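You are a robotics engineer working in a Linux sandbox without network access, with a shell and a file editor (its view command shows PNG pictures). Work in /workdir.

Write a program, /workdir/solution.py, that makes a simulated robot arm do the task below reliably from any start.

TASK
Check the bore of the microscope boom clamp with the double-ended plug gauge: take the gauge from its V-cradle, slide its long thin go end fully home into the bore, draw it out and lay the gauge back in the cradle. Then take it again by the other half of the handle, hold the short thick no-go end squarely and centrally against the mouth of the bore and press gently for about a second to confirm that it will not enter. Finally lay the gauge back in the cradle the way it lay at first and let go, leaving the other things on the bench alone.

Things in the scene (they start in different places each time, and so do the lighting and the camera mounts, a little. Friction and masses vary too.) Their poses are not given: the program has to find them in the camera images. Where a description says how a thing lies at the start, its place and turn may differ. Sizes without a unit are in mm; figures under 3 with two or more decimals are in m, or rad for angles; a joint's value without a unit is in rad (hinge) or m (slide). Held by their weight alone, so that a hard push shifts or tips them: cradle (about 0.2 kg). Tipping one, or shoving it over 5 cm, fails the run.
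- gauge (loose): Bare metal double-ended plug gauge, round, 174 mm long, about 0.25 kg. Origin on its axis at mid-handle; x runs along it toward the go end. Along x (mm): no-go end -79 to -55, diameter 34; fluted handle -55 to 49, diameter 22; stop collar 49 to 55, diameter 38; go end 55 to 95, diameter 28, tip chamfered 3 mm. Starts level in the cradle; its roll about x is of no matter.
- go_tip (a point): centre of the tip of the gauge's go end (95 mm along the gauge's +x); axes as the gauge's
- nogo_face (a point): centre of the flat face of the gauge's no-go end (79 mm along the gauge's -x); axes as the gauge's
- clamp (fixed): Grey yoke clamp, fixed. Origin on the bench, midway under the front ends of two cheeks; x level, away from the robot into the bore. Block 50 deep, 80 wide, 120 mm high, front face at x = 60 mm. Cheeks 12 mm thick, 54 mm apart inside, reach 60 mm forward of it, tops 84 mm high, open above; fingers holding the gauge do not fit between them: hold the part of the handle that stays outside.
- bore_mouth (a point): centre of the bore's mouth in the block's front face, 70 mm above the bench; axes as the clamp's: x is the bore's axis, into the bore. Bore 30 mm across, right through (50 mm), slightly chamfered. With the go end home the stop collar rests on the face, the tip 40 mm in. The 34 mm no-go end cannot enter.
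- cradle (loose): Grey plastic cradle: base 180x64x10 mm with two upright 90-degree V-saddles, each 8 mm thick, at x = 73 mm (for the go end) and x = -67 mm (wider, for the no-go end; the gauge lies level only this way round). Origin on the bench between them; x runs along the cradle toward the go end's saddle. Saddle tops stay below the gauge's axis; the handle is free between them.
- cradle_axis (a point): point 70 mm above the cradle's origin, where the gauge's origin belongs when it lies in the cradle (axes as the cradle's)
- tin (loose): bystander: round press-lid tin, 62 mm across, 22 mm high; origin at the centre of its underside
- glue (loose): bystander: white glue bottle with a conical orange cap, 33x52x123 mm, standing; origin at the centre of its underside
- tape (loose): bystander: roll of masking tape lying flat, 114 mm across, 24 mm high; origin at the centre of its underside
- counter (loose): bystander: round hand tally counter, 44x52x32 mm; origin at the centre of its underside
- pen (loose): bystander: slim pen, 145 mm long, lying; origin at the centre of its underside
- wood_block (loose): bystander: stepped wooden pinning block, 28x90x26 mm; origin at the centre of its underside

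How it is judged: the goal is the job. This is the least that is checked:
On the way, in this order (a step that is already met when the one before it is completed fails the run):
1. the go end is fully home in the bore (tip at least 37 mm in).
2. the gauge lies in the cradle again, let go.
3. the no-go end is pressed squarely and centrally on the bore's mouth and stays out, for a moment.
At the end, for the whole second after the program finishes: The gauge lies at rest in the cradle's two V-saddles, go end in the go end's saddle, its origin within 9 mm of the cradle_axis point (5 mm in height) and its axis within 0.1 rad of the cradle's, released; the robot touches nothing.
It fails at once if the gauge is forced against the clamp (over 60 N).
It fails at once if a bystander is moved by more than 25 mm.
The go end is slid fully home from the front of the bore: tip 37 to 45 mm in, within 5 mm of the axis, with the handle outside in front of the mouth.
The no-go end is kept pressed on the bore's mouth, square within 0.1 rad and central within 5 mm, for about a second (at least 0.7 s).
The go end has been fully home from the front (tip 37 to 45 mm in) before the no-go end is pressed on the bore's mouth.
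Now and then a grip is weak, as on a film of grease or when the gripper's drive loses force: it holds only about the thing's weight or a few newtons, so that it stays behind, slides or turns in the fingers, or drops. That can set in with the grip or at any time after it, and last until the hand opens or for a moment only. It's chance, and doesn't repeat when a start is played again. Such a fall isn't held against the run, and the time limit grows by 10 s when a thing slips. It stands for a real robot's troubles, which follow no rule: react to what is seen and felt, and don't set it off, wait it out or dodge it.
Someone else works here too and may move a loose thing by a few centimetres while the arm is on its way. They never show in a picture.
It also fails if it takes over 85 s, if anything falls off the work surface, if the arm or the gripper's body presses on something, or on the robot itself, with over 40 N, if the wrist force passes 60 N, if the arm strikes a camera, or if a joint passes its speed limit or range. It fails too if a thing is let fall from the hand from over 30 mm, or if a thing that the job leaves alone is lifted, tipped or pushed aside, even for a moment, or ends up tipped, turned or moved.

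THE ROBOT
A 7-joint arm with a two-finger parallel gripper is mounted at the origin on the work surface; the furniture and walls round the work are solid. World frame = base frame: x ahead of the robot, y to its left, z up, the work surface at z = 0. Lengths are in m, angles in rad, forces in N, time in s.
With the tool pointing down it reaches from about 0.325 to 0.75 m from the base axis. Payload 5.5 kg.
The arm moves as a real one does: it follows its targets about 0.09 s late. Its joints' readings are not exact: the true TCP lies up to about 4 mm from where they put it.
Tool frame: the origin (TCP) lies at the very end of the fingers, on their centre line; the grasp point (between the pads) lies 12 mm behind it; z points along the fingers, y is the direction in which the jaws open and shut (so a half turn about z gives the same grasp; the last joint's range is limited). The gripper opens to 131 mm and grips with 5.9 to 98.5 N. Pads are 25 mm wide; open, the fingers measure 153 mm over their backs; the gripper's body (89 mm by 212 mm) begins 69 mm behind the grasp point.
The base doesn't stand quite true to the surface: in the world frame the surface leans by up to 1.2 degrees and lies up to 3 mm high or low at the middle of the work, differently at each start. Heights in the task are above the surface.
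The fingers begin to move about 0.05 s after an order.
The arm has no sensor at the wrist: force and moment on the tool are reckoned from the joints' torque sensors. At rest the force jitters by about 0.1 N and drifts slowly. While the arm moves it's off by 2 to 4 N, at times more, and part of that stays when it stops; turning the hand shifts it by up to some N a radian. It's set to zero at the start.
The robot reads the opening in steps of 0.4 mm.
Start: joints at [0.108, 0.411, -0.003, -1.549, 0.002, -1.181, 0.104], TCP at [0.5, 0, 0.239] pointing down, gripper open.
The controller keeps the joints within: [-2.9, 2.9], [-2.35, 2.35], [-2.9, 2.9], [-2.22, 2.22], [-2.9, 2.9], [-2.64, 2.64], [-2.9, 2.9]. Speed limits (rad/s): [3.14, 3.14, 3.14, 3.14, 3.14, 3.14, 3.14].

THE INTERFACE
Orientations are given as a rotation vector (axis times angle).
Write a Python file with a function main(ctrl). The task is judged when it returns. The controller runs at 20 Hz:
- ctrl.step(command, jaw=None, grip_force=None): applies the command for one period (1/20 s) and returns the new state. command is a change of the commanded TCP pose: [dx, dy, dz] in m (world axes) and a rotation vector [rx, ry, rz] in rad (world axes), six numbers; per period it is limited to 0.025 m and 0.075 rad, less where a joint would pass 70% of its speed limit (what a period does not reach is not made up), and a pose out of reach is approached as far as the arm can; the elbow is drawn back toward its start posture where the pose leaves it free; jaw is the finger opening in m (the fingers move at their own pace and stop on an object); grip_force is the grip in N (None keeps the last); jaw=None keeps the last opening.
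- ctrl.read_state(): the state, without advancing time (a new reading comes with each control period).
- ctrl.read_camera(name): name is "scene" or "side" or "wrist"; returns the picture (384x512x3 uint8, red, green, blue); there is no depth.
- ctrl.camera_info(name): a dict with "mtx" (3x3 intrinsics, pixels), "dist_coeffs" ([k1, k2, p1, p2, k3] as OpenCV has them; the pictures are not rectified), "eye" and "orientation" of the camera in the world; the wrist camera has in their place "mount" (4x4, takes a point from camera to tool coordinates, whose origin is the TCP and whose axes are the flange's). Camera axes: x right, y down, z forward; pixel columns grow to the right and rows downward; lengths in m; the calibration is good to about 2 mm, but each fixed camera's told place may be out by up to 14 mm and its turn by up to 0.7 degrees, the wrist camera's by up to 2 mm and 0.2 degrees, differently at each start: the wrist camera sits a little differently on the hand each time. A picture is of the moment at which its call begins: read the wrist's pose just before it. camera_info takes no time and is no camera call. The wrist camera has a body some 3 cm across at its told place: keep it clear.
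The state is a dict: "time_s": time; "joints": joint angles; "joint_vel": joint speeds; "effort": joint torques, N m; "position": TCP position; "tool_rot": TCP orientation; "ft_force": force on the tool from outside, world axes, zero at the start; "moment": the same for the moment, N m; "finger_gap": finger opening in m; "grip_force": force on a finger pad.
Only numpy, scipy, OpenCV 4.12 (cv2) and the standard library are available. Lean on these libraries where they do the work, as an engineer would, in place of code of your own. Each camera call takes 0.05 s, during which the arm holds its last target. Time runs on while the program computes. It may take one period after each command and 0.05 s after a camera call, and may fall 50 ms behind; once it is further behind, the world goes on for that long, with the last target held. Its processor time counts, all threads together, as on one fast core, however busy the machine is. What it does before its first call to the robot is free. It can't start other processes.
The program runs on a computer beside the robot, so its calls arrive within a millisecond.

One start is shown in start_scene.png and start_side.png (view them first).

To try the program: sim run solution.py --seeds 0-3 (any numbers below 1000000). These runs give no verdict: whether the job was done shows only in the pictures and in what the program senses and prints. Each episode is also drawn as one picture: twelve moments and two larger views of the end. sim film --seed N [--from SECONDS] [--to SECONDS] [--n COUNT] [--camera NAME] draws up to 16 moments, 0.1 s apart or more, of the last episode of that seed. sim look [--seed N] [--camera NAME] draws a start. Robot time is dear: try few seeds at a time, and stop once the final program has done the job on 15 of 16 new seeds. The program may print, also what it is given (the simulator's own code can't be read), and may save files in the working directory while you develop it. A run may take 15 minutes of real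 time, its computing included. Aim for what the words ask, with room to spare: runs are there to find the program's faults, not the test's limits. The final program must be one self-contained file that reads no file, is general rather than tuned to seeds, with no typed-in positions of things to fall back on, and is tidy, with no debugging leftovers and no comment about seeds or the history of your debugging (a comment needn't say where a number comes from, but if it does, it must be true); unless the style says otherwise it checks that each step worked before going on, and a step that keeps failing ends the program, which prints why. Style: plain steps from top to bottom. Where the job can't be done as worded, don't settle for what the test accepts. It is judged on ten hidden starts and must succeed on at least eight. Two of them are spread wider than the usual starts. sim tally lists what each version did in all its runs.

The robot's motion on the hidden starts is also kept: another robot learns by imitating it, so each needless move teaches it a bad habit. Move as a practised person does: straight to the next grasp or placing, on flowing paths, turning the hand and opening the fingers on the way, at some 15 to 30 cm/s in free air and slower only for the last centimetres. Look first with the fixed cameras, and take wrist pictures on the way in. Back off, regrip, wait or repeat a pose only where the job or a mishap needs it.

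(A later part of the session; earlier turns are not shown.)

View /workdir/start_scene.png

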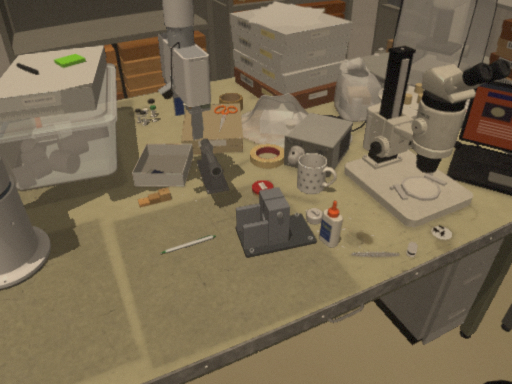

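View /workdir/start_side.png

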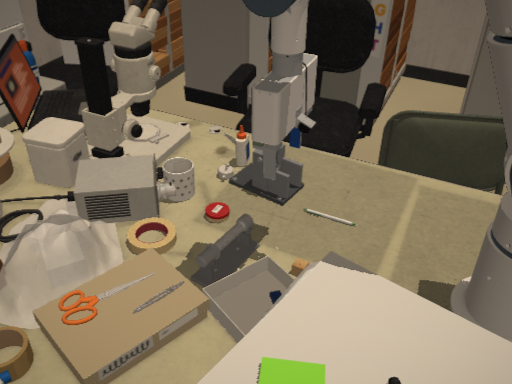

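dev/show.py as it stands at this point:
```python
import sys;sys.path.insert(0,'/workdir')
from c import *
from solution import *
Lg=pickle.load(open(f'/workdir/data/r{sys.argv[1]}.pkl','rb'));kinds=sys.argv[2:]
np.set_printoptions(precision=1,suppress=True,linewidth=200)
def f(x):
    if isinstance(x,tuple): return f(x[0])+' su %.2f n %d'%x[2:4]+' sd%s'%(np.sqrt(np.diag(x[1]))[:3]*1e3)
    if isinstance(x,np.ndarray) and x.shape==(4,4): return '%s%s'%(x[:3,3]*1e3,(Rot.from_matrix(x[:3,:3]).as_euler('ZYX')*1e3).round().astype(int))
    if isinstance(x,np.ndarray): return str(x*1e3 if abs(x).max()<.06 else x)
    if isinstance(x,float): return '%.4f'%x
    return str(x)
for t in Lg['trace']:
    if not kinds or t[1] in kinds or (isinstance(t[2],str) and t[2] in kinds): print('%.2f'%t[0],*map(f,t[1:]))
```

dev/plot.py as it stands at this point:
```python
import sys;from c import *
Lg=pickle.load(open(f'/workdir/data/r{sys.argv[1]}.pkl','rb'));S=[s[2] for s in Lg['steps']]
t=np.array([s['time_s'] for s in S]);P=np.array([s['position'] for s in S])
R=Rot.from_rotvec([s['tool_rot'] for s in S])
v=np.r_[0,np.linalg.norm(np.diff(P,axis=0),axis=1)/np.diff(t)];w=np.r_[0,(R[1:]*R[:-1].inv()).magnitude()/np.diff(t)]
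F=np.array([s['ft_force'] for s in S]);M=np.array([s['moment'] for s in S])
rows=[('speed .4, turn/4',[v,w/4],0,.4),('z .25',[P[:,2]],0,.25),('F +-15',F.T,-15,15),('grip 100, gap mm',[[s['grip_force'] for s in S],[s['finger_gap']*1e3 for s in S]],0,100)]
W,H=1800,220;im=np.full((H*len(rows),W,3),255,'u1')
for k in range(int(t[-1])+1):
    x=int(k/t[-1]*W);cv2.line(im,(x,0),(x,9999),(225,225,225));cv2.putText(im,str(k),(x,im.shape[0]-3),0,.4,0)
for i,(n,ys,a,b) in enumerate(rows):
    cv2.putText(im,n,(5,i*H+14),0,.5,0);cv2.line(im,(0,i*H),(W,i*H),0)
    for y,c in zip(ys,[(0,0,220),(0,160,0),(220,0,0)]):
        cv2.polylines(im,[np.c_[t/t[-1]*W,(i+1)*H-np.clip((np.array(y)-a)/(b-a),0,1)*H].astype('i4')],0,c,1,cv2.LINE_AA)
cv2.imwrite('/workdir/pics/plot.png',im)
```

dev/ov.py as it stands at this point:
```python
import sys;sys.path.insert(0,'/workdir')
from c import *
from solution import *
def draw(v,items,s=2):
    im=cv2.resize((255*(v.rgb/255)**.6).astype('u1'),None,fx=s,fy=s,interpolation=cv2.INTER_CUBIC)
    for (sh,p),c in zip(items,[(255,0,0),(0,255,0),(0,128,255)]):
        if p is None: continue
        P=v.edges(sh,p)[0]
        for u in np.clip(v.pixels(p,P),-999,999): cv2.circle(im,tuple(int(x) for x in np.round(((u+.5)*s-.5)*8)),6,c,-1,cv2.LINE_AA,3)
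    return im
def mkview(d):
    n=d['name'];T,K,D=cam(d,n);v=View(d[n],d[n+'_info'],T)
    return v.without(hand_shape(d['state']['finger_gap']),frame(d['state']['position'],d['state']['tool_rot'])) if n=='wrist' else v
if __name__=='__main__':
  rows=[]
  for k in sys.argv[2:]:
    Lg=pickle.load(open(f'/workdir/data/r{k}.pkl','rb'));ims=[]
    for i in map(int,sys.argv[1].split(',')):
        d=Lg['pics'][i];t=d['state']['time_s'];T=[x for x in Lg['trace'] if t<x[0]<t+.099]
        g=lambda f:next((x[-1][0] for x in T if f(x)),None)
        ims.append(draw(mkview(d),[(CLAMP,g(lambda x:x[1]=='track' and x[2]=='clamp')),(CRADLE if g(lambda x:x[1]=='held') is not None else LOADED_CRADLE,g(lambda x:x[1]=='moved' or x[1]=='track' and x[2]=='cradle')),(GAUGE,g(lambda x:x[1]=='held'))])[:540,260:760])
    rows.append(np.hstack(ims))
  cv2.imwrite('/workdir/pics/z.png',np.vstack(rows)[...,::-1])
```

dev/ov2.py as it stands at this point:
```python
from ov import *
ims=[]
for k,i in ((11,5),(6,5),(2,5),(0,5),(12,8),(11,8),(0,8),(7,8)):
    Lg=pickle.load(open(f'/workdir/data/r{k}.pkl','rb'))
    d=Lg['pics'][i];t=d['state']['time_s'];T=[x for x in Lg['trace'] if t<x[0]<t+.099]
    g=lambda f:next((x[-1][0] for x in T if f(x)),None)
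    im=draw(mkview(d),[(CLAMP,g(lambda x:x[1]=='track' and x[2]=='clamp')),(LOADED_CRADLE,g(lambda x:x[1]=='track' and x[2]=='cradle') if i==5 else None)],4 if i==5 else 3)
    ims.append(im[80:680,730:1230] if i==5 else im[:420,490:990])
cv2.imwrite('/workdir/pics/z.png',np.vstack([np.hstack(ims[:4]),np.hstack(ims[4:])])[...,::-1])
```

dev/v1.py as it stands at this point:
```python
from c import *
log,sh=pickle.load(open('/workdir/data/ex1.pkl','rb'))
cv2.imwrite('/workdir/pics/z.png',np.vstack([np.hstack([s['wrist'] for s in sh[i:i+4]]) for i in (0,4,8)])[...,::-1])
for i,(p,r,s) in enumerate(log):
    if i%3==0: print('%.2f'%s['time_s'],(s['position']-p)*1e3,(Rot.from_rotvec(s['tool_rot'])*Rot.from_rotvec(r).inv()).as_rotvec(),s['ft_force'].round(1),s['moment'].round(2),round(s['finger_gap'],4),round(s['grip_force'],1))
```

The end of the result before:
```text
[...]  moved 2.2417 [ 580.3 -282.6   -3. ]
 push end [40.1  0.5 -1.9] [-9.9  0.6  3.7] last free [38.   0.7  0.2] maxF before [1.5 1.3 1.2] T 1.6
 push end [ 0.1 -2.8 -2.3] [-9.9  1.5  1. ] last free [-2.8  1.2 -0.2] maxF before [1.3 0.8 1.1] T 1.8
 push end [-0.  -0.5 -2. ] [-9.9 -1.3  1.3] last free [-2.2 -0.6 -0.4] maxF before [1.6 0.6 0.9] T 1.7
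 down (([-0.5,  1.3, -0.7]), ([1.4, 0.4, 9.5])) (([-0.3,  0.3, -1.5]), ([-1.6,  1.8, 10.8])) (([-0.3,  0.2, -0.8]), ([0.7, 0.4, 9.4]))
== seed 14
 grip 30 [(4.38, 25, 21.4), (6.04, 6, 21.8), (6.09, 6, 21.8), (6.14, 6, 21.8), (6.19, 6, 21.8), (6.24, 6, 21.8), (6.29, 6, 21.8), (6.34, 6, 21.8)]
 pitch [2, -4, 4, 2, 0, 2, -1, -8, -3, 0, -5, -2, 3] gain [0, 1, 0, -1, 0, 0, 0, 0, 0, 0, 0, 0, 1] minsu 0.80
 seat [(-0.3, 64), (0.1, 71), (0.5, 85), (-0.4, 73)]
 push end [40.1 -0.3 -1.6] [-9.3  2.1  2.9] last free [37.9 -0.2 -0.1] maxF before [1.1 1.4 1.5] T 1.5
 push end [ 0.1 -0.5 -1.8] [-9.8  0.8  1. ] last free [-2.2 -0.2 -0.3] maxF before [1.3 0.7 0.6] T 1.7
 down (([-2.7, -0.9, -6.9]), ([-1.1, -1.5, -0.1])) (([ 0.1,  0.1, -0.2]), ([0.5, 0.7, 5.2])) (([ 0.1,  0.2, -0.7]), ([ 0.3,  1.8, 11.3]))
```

```bash
cd /workdir/dev; for s in 2 6 14; do python3 show.py $s review grasp down choice stray; done; python3 show.py 7 push | tail -38 | head -24;  python3 show.py 11 push | head -22; python3 plot.py 2; cd ..; sim film --seed 2 --from 3.4 --to 11 --n 16 --camera side;  sim film --seed 14 --from 4 --to 9 --n 16 --camera side
```

View /workdir/pics/plot.png

```text
3.23 grasp [ 28.4   0.6 -14. ][   5    1 3139]
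4.33 review [ 27.9   0.5 -11.1][   1  -96 3139] [ 522.9 -224.8  112.6][1279   85    3] su 542.00 n 0 sd[0.2 0.3 0.5]
5.93 down [-0.3 -0.6 -1.2] [-1.   1.3  8.8]
6.63 grasp [ 28.    0.5 -13.8][   1    0 3141]
7.42 review [25.1  0.7 -5.1][   3 -644 3140] [ 522.  -224.7   57.4][1278  634    9] su 453.00 n 0 sd[0.6 0.3 0.7]
12.34 grasp [ 28.    0.3 -13.1][    0     0 -3141]
19.99 down [-0.6  0.4  0.8] [-1.1  2.3 11.5]
24.14 grasp [ 13.7   0.3 -14.4][3141    0 3141]
32.79 down [-0.2  0.6 -0.5] [-0.2  2.1  9.8]
3.29 grasp [ 28.4  -0.6 -13.3][   3    0 3141]
11.39 down [ 0.  -0.   0.3] [-1.3  1.3 13.5]
15.49 grasp [ 13.9   1.8 -14.3][3140    0 3141]
16.27 review [ 13.5   0.3 -14. ][3136   69 3140] [ 548.2 -129.9   77. ][1438  -68    5] su 510.00 n 0 sd[0.3 0.2 0.6]
17.38 down [-0.1 -0.5  1.6] [0.8 1.  6.3]
18.07 grasp [ 14.2   1.7 -13.5][ 3142     0 -3141]
25.98 down [-0.  -0.4 -0.4] [-1.5  0.7 13.1]
3.68 grasp [ 27.9   0.4 -13.4][   1    0 3141]
5.04 review [ 26.5   0.9 -17.1][   -3  -185 -3141] [ 580.5 -326.4  160.5][1368  192   -4] su 566.00 n 0 sd[0.2 0.2 0.5]
7.44 down [-2.7 -0.9 -6.9] [-1.1 -1.5 -0.1]
8.44 grasp [ 28.2   0.3 -14. ][  -1    1 3140]
17.49 down [ 0.1  0.1 -0.2] [0.5 0.7 5.2]
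21.59 grasp [ 13.9   0.5 -14.8][3141   -1 3140]
29.94 down [ 0.1  0.2 -0.7] [ 0.3  1.8 11.3]
8.01 push 0.0441 [40.2  0.1 -1. ] [-7.7  0.6  0.9] [0.  0.2 0.7]
8.06 push 0.0443 [40.2  0.  -1.5] [-8.9  0.6  0.9] [0.  0.2 0.7]
18.66 push -0.0120 [-13.2   0.5   0.7] [0.4 0.2 0.5] [ 0.  -0.1 -0.2]
18.71 push -0.0100 [-13.6   0.4   0.3] [-0.4  0.1  0.4] [ 0.  -0.2 -0.2]
18.76 push -0.0080 [-13.8   0.2  -0.3] [-0.2  0.2  0.3] [ 0.  -0.3 -0.2]
18.81 push -0.0060 [-12.9   0.1  -1.1] [-0.5 -0.2 -0.6] [ 0.  -0.3  0.1]
18.86 push -0.0045 [-10.6   0.6  -1.2] [ 0.4 -0.2 -0.4] [ 0.  -0.4  0.4]
18.91 push -0.0034 [-8.   1.1 -0.8] [-0.4 -0.3 -0.3] [ 0.  -0.7  0.6]
18.96 push -0.0025 [-5.9  1.3 -0.5] [-0.1 -0.4 -0.5] [ 0.  -1.   0.7]
19.01 push -0.0016 [-4.4  1.1 -0.3] [-0.3 -0.2 -0.9] [ 0.  -1.   0.7]
19.06 push -0.0007 [-3.4  0.6 -0.1] [-0.  -0.2 -1.1] [ 0.  -1.   0.7]
19.11 push 0.0002 [-2.5 -0.1  0.1] [ 0.2 -0.8 -1. ] [ 0.  -1.   0.7]
19.16 push 0.0011 [-1.6 -0.5  0.1] [ 0.2 -0.7 -1.3] [ 0.  -1.   0.7]
19.21 push 0.0020 [-0.7 -0.6  0.2] [ 0.3 -0.2 -1.7] [ 0.  -1.   0.7]
19.26 push 0.0029 [-0.  -0.8  0.1] [-1.4  0.5 -0.7] [ 0.  -1.   0.7]
19.31 push 0.0038 [-0.  -1.  -0.3] [-3.3  0.8 -0.6] [ 0.  -1.   0.7]
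19.36 push 0.0044 [-0.  -1.2 -0.8] [-5.3  1.2  0.1] [ 0.  -1.   0.7]
19.41 push 0.0046 [ 0.  -1.4 -1.2] [-7.9  1.1  0.3] [ 0.  -1.   0.7]
19.46 push 0.0047 [ 0.  -1.5 -1.6] [-9.   1.1  0.3] [ 0.  -1.   0.7]
19.51 push 0.0048 [ 0.  -1.6 -1.8] [-9.7  1.1  0.6] [ 0.  -1.   0.7]
19.56 push 0.0047 [ 0.  -1.6 -2. ] [-10.3   1.    1. ] [ 0.  -1.   0.7]
19.61 push 0.0046 [ 0.  -1.6 -2.1] [-10.7   1.    0.8] [ 0.  -1.   0.7]
19.66 push 0.0045 [ 0.  -1.5 -2.1] [-11.    0.8   0.8] [ 0.  -1.   0.7]
19.71 push 0.0044 [ 0.  -1.5 -2.2] [-11.    0.8   1. ] [ 0.  -1.   0.7]
6.57 push -0.0120 [-12.2  -0.9   2.9] [0.3 0.  0.3] [ 0.   0.2 -0.7]
6.62 push -0.0100 [-12.4  -0.6   1.9] [-0.   0.4  0.4] [ 0.   0.4 -1.2]
6.67 push -0.0080 [-12.6  -0.2   0.9] [-0.2 -0.2  0.3] [ 0.   0.4 -1.4]
6.72 push -0.0060 [-12.9   1.   -1. ] [-1.   0.2 -1.3] [ 0.   0.2 -1.2]
6.77 push -0.0040 [-11.3   0.9  -2. ] [-1.1  0.2 -1.4] [ 0.  -0.1 -0.7]
6.82 push -0.0020 [-7.9  0.3 -1.9] [ 0.7  0.5 -1.2] [ 0.  -0.1 -0.2]
6.87 push 0.0000 [-5.5  0.  -1.6] [ 0.4  0.5 -0.6] [ 0.  -0.1  0.2]
6.92 push 0.0020 [-3.5 -0.6 -1.1] [ 0.9  0.2 -0.1] [ 0.  -0.1  0.2]
6.97 push 0.0040 [-1.6 -1.2 -0.6] [0.6 0.3 0. ] [ 0.  -0.1  0.2]
7.02 push 0.0060 [ 0.4 -1.6 -0.2] [-0.2  0.4  0.5] [ 0.  -0.1  0.2]
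7.07 push 0.0095 [ 2.3 -1.7 -0.2] [-0.6  0.6  1.5] [ 0.  -0.1  0.2]
7.12 push 0.0102 [ 3.2 -1.1 -0.6] [-4.2  1.3  3.1] [ 0.  -0.1  0.3]
7.17 push 0.0101 [ 3.6 -0.7 -1.4] [-10.9   0.3   5.6] [ 0.  -0.1  0.6]
7.22 push 0.0097 [ 4.  -0.5 -2.2] [-13.2   0.2   6.3] [ 0.  -0.1  1. ]
7.27 push 0.0132 [ 8.4 -0.6 -0.9] [1.8 1.3 3.8] [ 0.  -0.1  1.2]
7.32 push 0.0167 [10.2 -0.3 -0.1] [1.3 0.7 3.6] [ 0.  -0.1  1.4]
7.37 push 0.0202 [10.5 -0.6 -0.3] [-1.9  0.6  2.3] [ 0.  -0.1  1.4]
7.42 push 0.0237 [13.8 -0.8  0.7] [-1.  -0.5  2.9] [ 0.  -0.1  1.5]
7.47 push 0.0272 [18.4 -0.8  1.3] [ 0.3 -1.4  2.2] [ 0.  -0.1  1.6]
7.52 push 0.0304 [22.3 -0.7  1.4] [ 0.2 -1.6  1. ] [ 0.  -0.1  1.6]
7.57 push 0.0328 [25.8 -0.3  1.3] [ 0.1 -1.6  1.6] [ 0.  -0.1  1.6]
7.62 push 0.0346 [29.  -0.1  1.1] [ 0.4 -1.9  1.3] [ 0.  -0.2  1.6]
picture: /workdir/pics/part_0_2.png
picture: /workdir/pics/part_1_14.png
```

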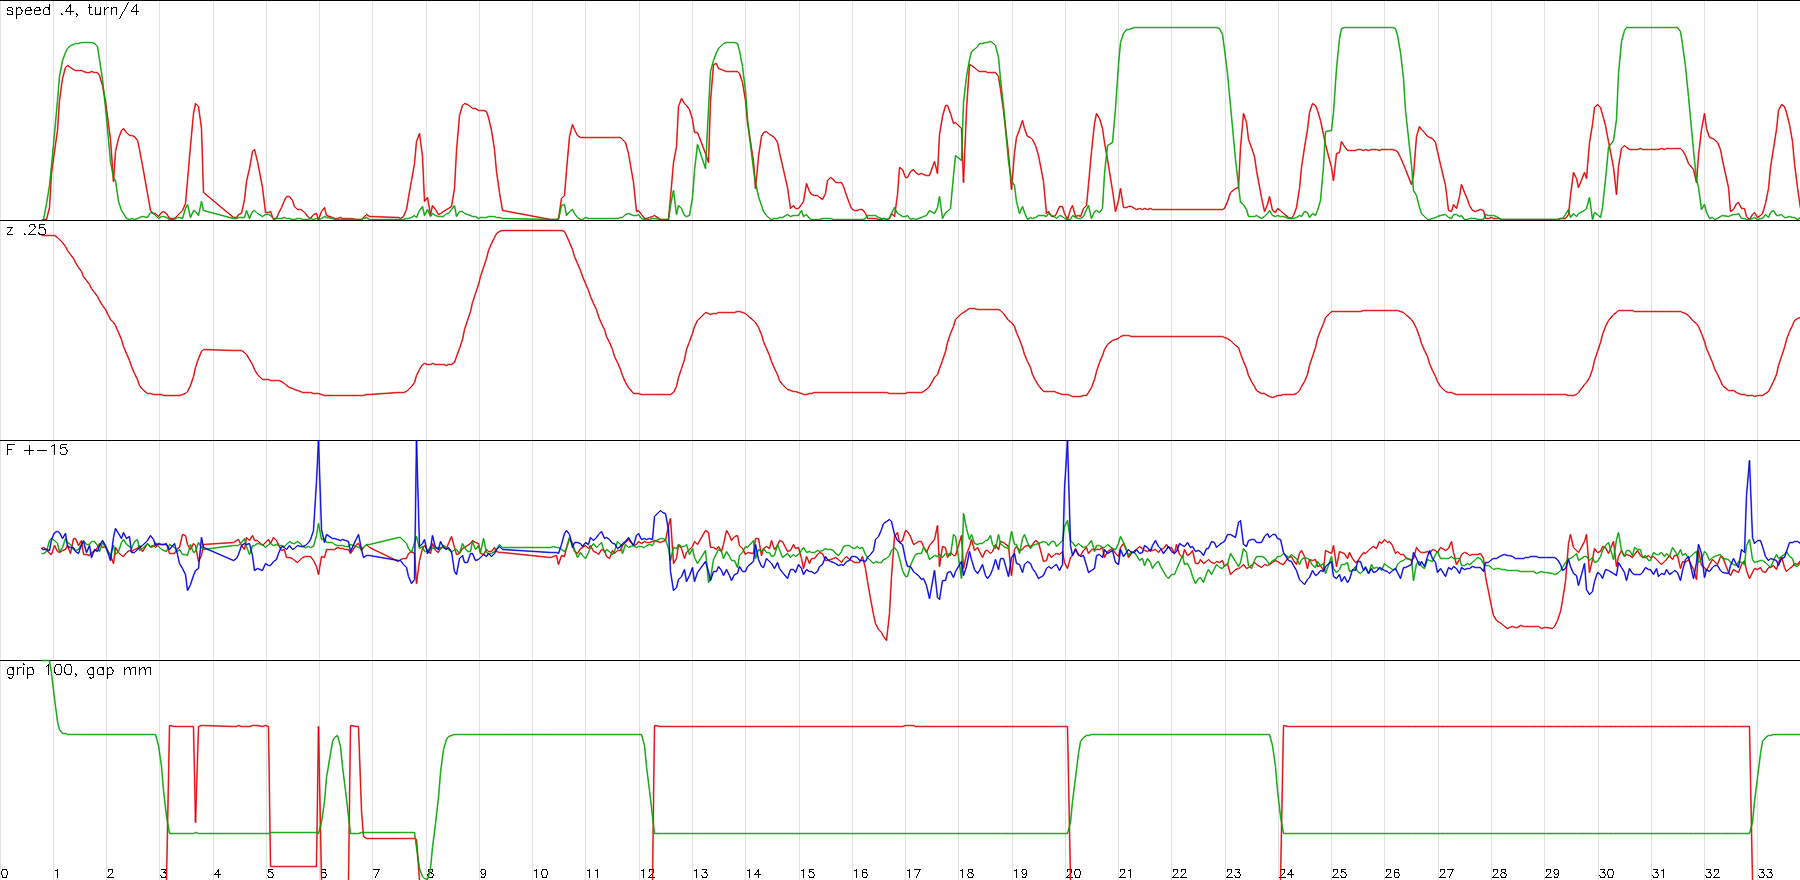

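View /workdir/pics/part_0_2.png

View /workdir/pics/part_1_14.png

```bash
cd /workdir/dev; sed -i "s/%x\[2:4\]/%(x[3],x[2])/" show.py; python3 show.py 2 cand; python3 - <<'E'
from ov import *
ims=[]
for k,lo,hi in ((2,3.5,4.3),(2,6.8,7.4),(14,4.3,5),(6,15.6,16.3),(2,9,10)):
    Lg=pickle.load(open(f'/workdir/data/r{k}.pkl','rb'));T=[t for t in Lg['trace'] if t[1] in('review','cand') and t[0]>lo][0]
    row=[]
    for d in [d for d in Lg['pics'] if lo<d['state']['time_s']<hi][-3:]:
        v=mkview(d);c=v.pixels(T[-1][0],np.zeros((1,3)))[0];s=2 if d['name']=='wrist' else 4
        im=draw(v,[(GAUGE,T[-1][0])],s);row.append(cv2.getRectSubPix(im,(400,500),(c[0]*s,c[1]*s-(100 if s==2 else 0))))
    ims.append(np.vstack(row))
cv2.imwrite('/workdir/pics/z.png',np.hstack(ims)[...,::-1])
E
```

View /workdir/pics/z.png

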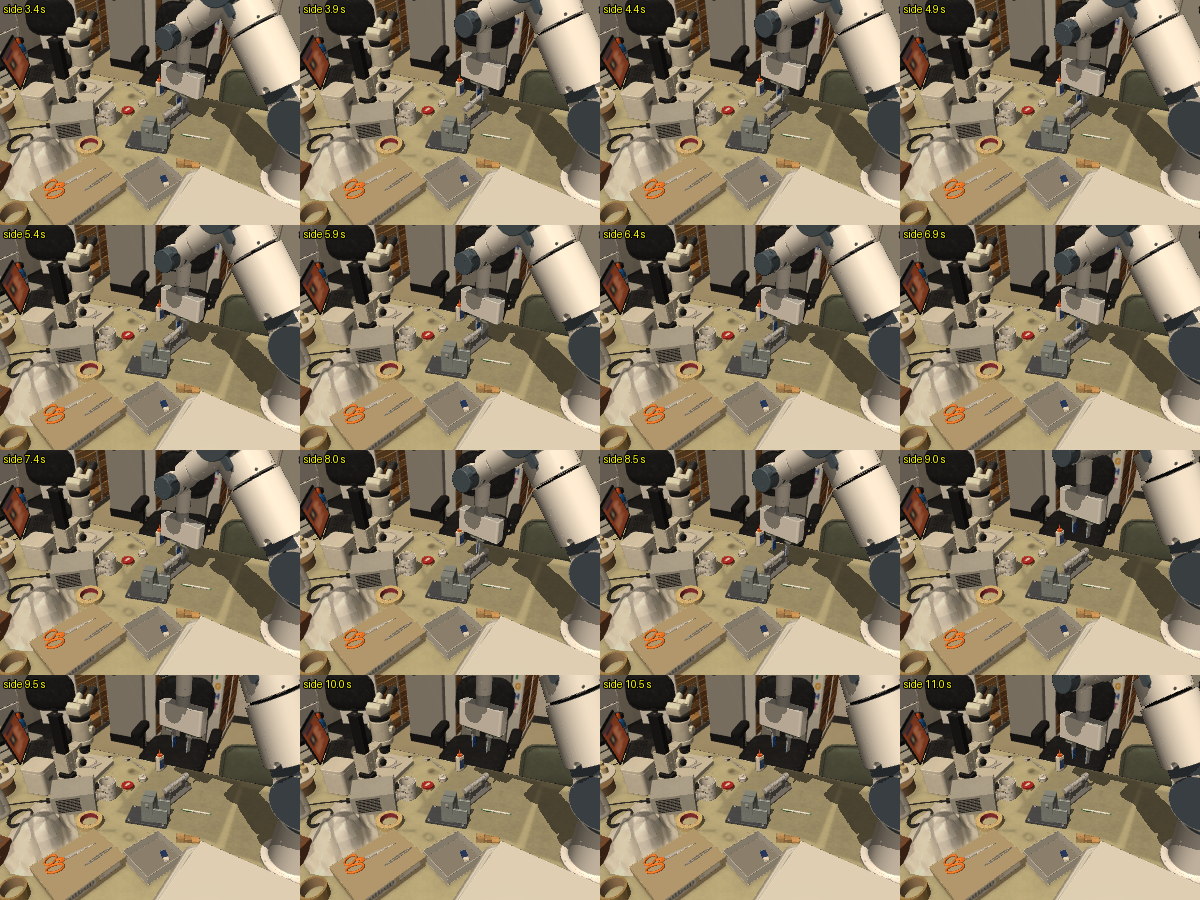

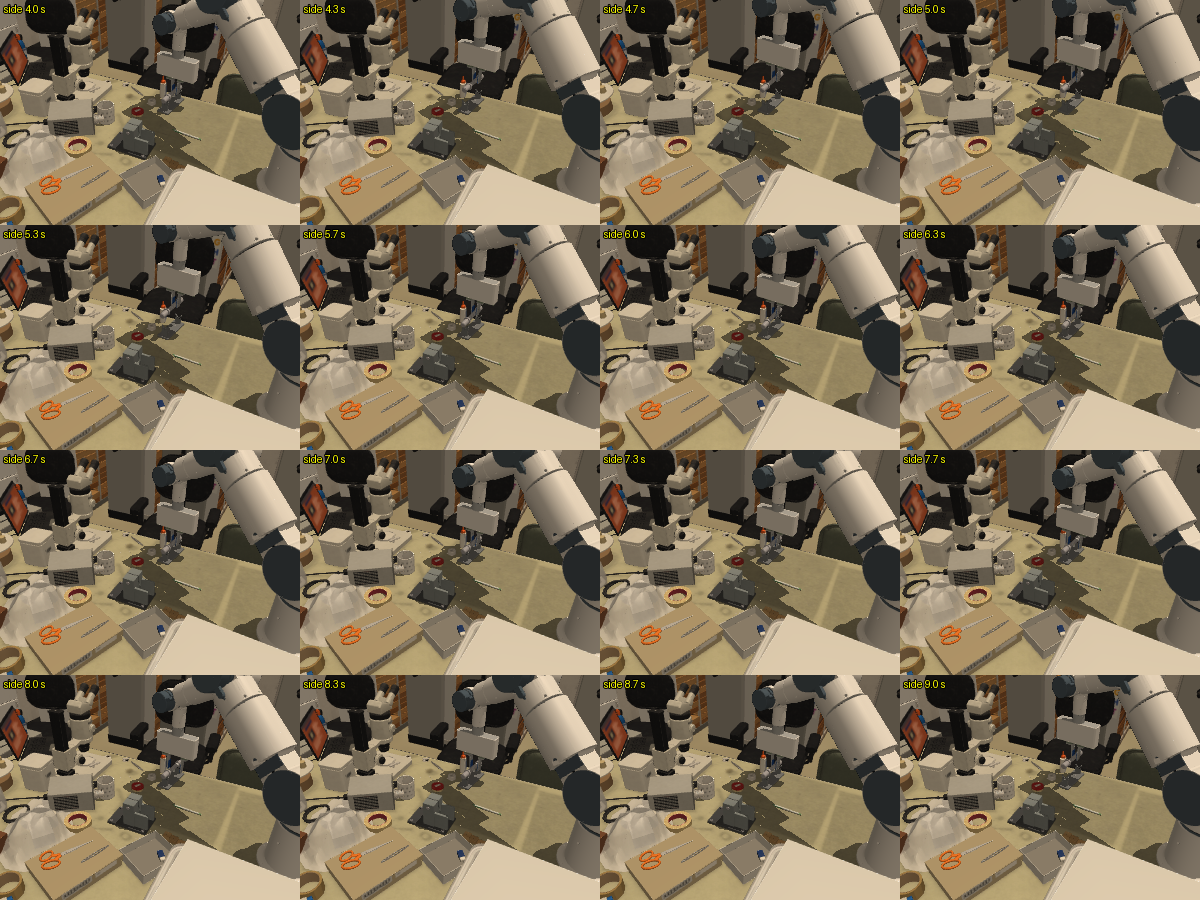

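```text
10.14 cand 1.0596739 [ 522.2 -223.2   65.4][1271  -10    6] su 0.61 n 646 sd[0.2 0.2 0.4]
10.14 cand -0.3670319 [515.8 -27.7  75.3][168   0   6] su 0.24 n 499 sd[0.8 0.8 0.8]
10.14 cand -0.8407867 [ 704.  -478.7   46.4][1842 -457   -3] su 0.42 n 260 sd[0.5 1.4 1.7]
10.14 cand 0.77072203 [ 700.  -477.3    1.4][1957 -217  -14] su 0.35 n 351 sd[0.7 0.8 1. ]
10.14 cand 0.32006052 [ 700.7 -482.6   30.2][1938  225   27] su 0.34 n 476 sd[0.6 0.7 0.9]
10.14 cand -0.2256614 [ 699.2 -453.7   29.4][-992  -73  -60] su 0.36 n 425 sd[0.8 0.5 0.9]
10.14 cand 0.24276504 [ 696.  -469.9    4. ][-1175   258    17] su 0.31 n 349 sd[0.7 0.6 0.8]
10.14 cand -0.3191219 [ 692.1 -444.9   27.8][-1147   283    47] su 0.28 n 332 sd[0.9 0.5 0.8]
10.14 cand -0.7596241 [ 707.6 -328.8   46.4][-1869  -419    13] su 0.31 n 548 sd[0.7 0.6 0.8]
10.14 cand 0.29286993 [ 702.6 -338.8    7.7][-1894    70    -2] su 0.29 n 621 sd[0.5 0.5 0.7]
10.14 cand 0.0163531 [ 696.1 -329.5   28.5][-1859   131    -6] su 0.28 n 586 sd[0.6 0.6 0.9]
10.14 cand -0.36639014 [ 680.1 -365.6   45.2][1345 -527  -15] su 0.20 n 612 sd[0.6 0.6 0.6]
10.19 cand 0.020198375 [ 699.6 -338.9   15. ][1219  122   -5] su 0.32 n 560 sd[0.4 0.5 0.8]
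10.19 cand -0.2067644 [ 701.7 -337.7   30.5][1247  298  -18] su 0.34 n 553 sd[0.4 0.5 0.7]
10.19 cand -0.11989167 [ 689.5 -357.9   18.3][1273  -28    6] su 0.30 n 617 sd[0.6 0.5 0.8]
10.19 cand 0.016995907 [ 699.2 -338.8   15.6][1217  128   -6] su 0.31 n 558 sd[0.4 0.5 0.9]
10.19 cand -0.21429044 [ 704.2 -338.5   28. ][1259  268  -14] su 0.31 n 565 sd[0.4 0.6 0.9]
10.19 cand -0.81699264 [ 702.2 -329.4   53.1][-1823  -377    -3] su 0.32 n 531 sd[0.6 0.6 0.8]
10.19 cand 0.17574492 [ 706.  -331.9   11.4][-1965   -39     3] su 0.32 n 619 sd[0.6 0.5 0.8]
10.19 cand 0.0084118545 [ 689.9 -320.3   43. ][-1813   229     5] su 0.27 n 622 sd[0.6 0.6 0.9]
```

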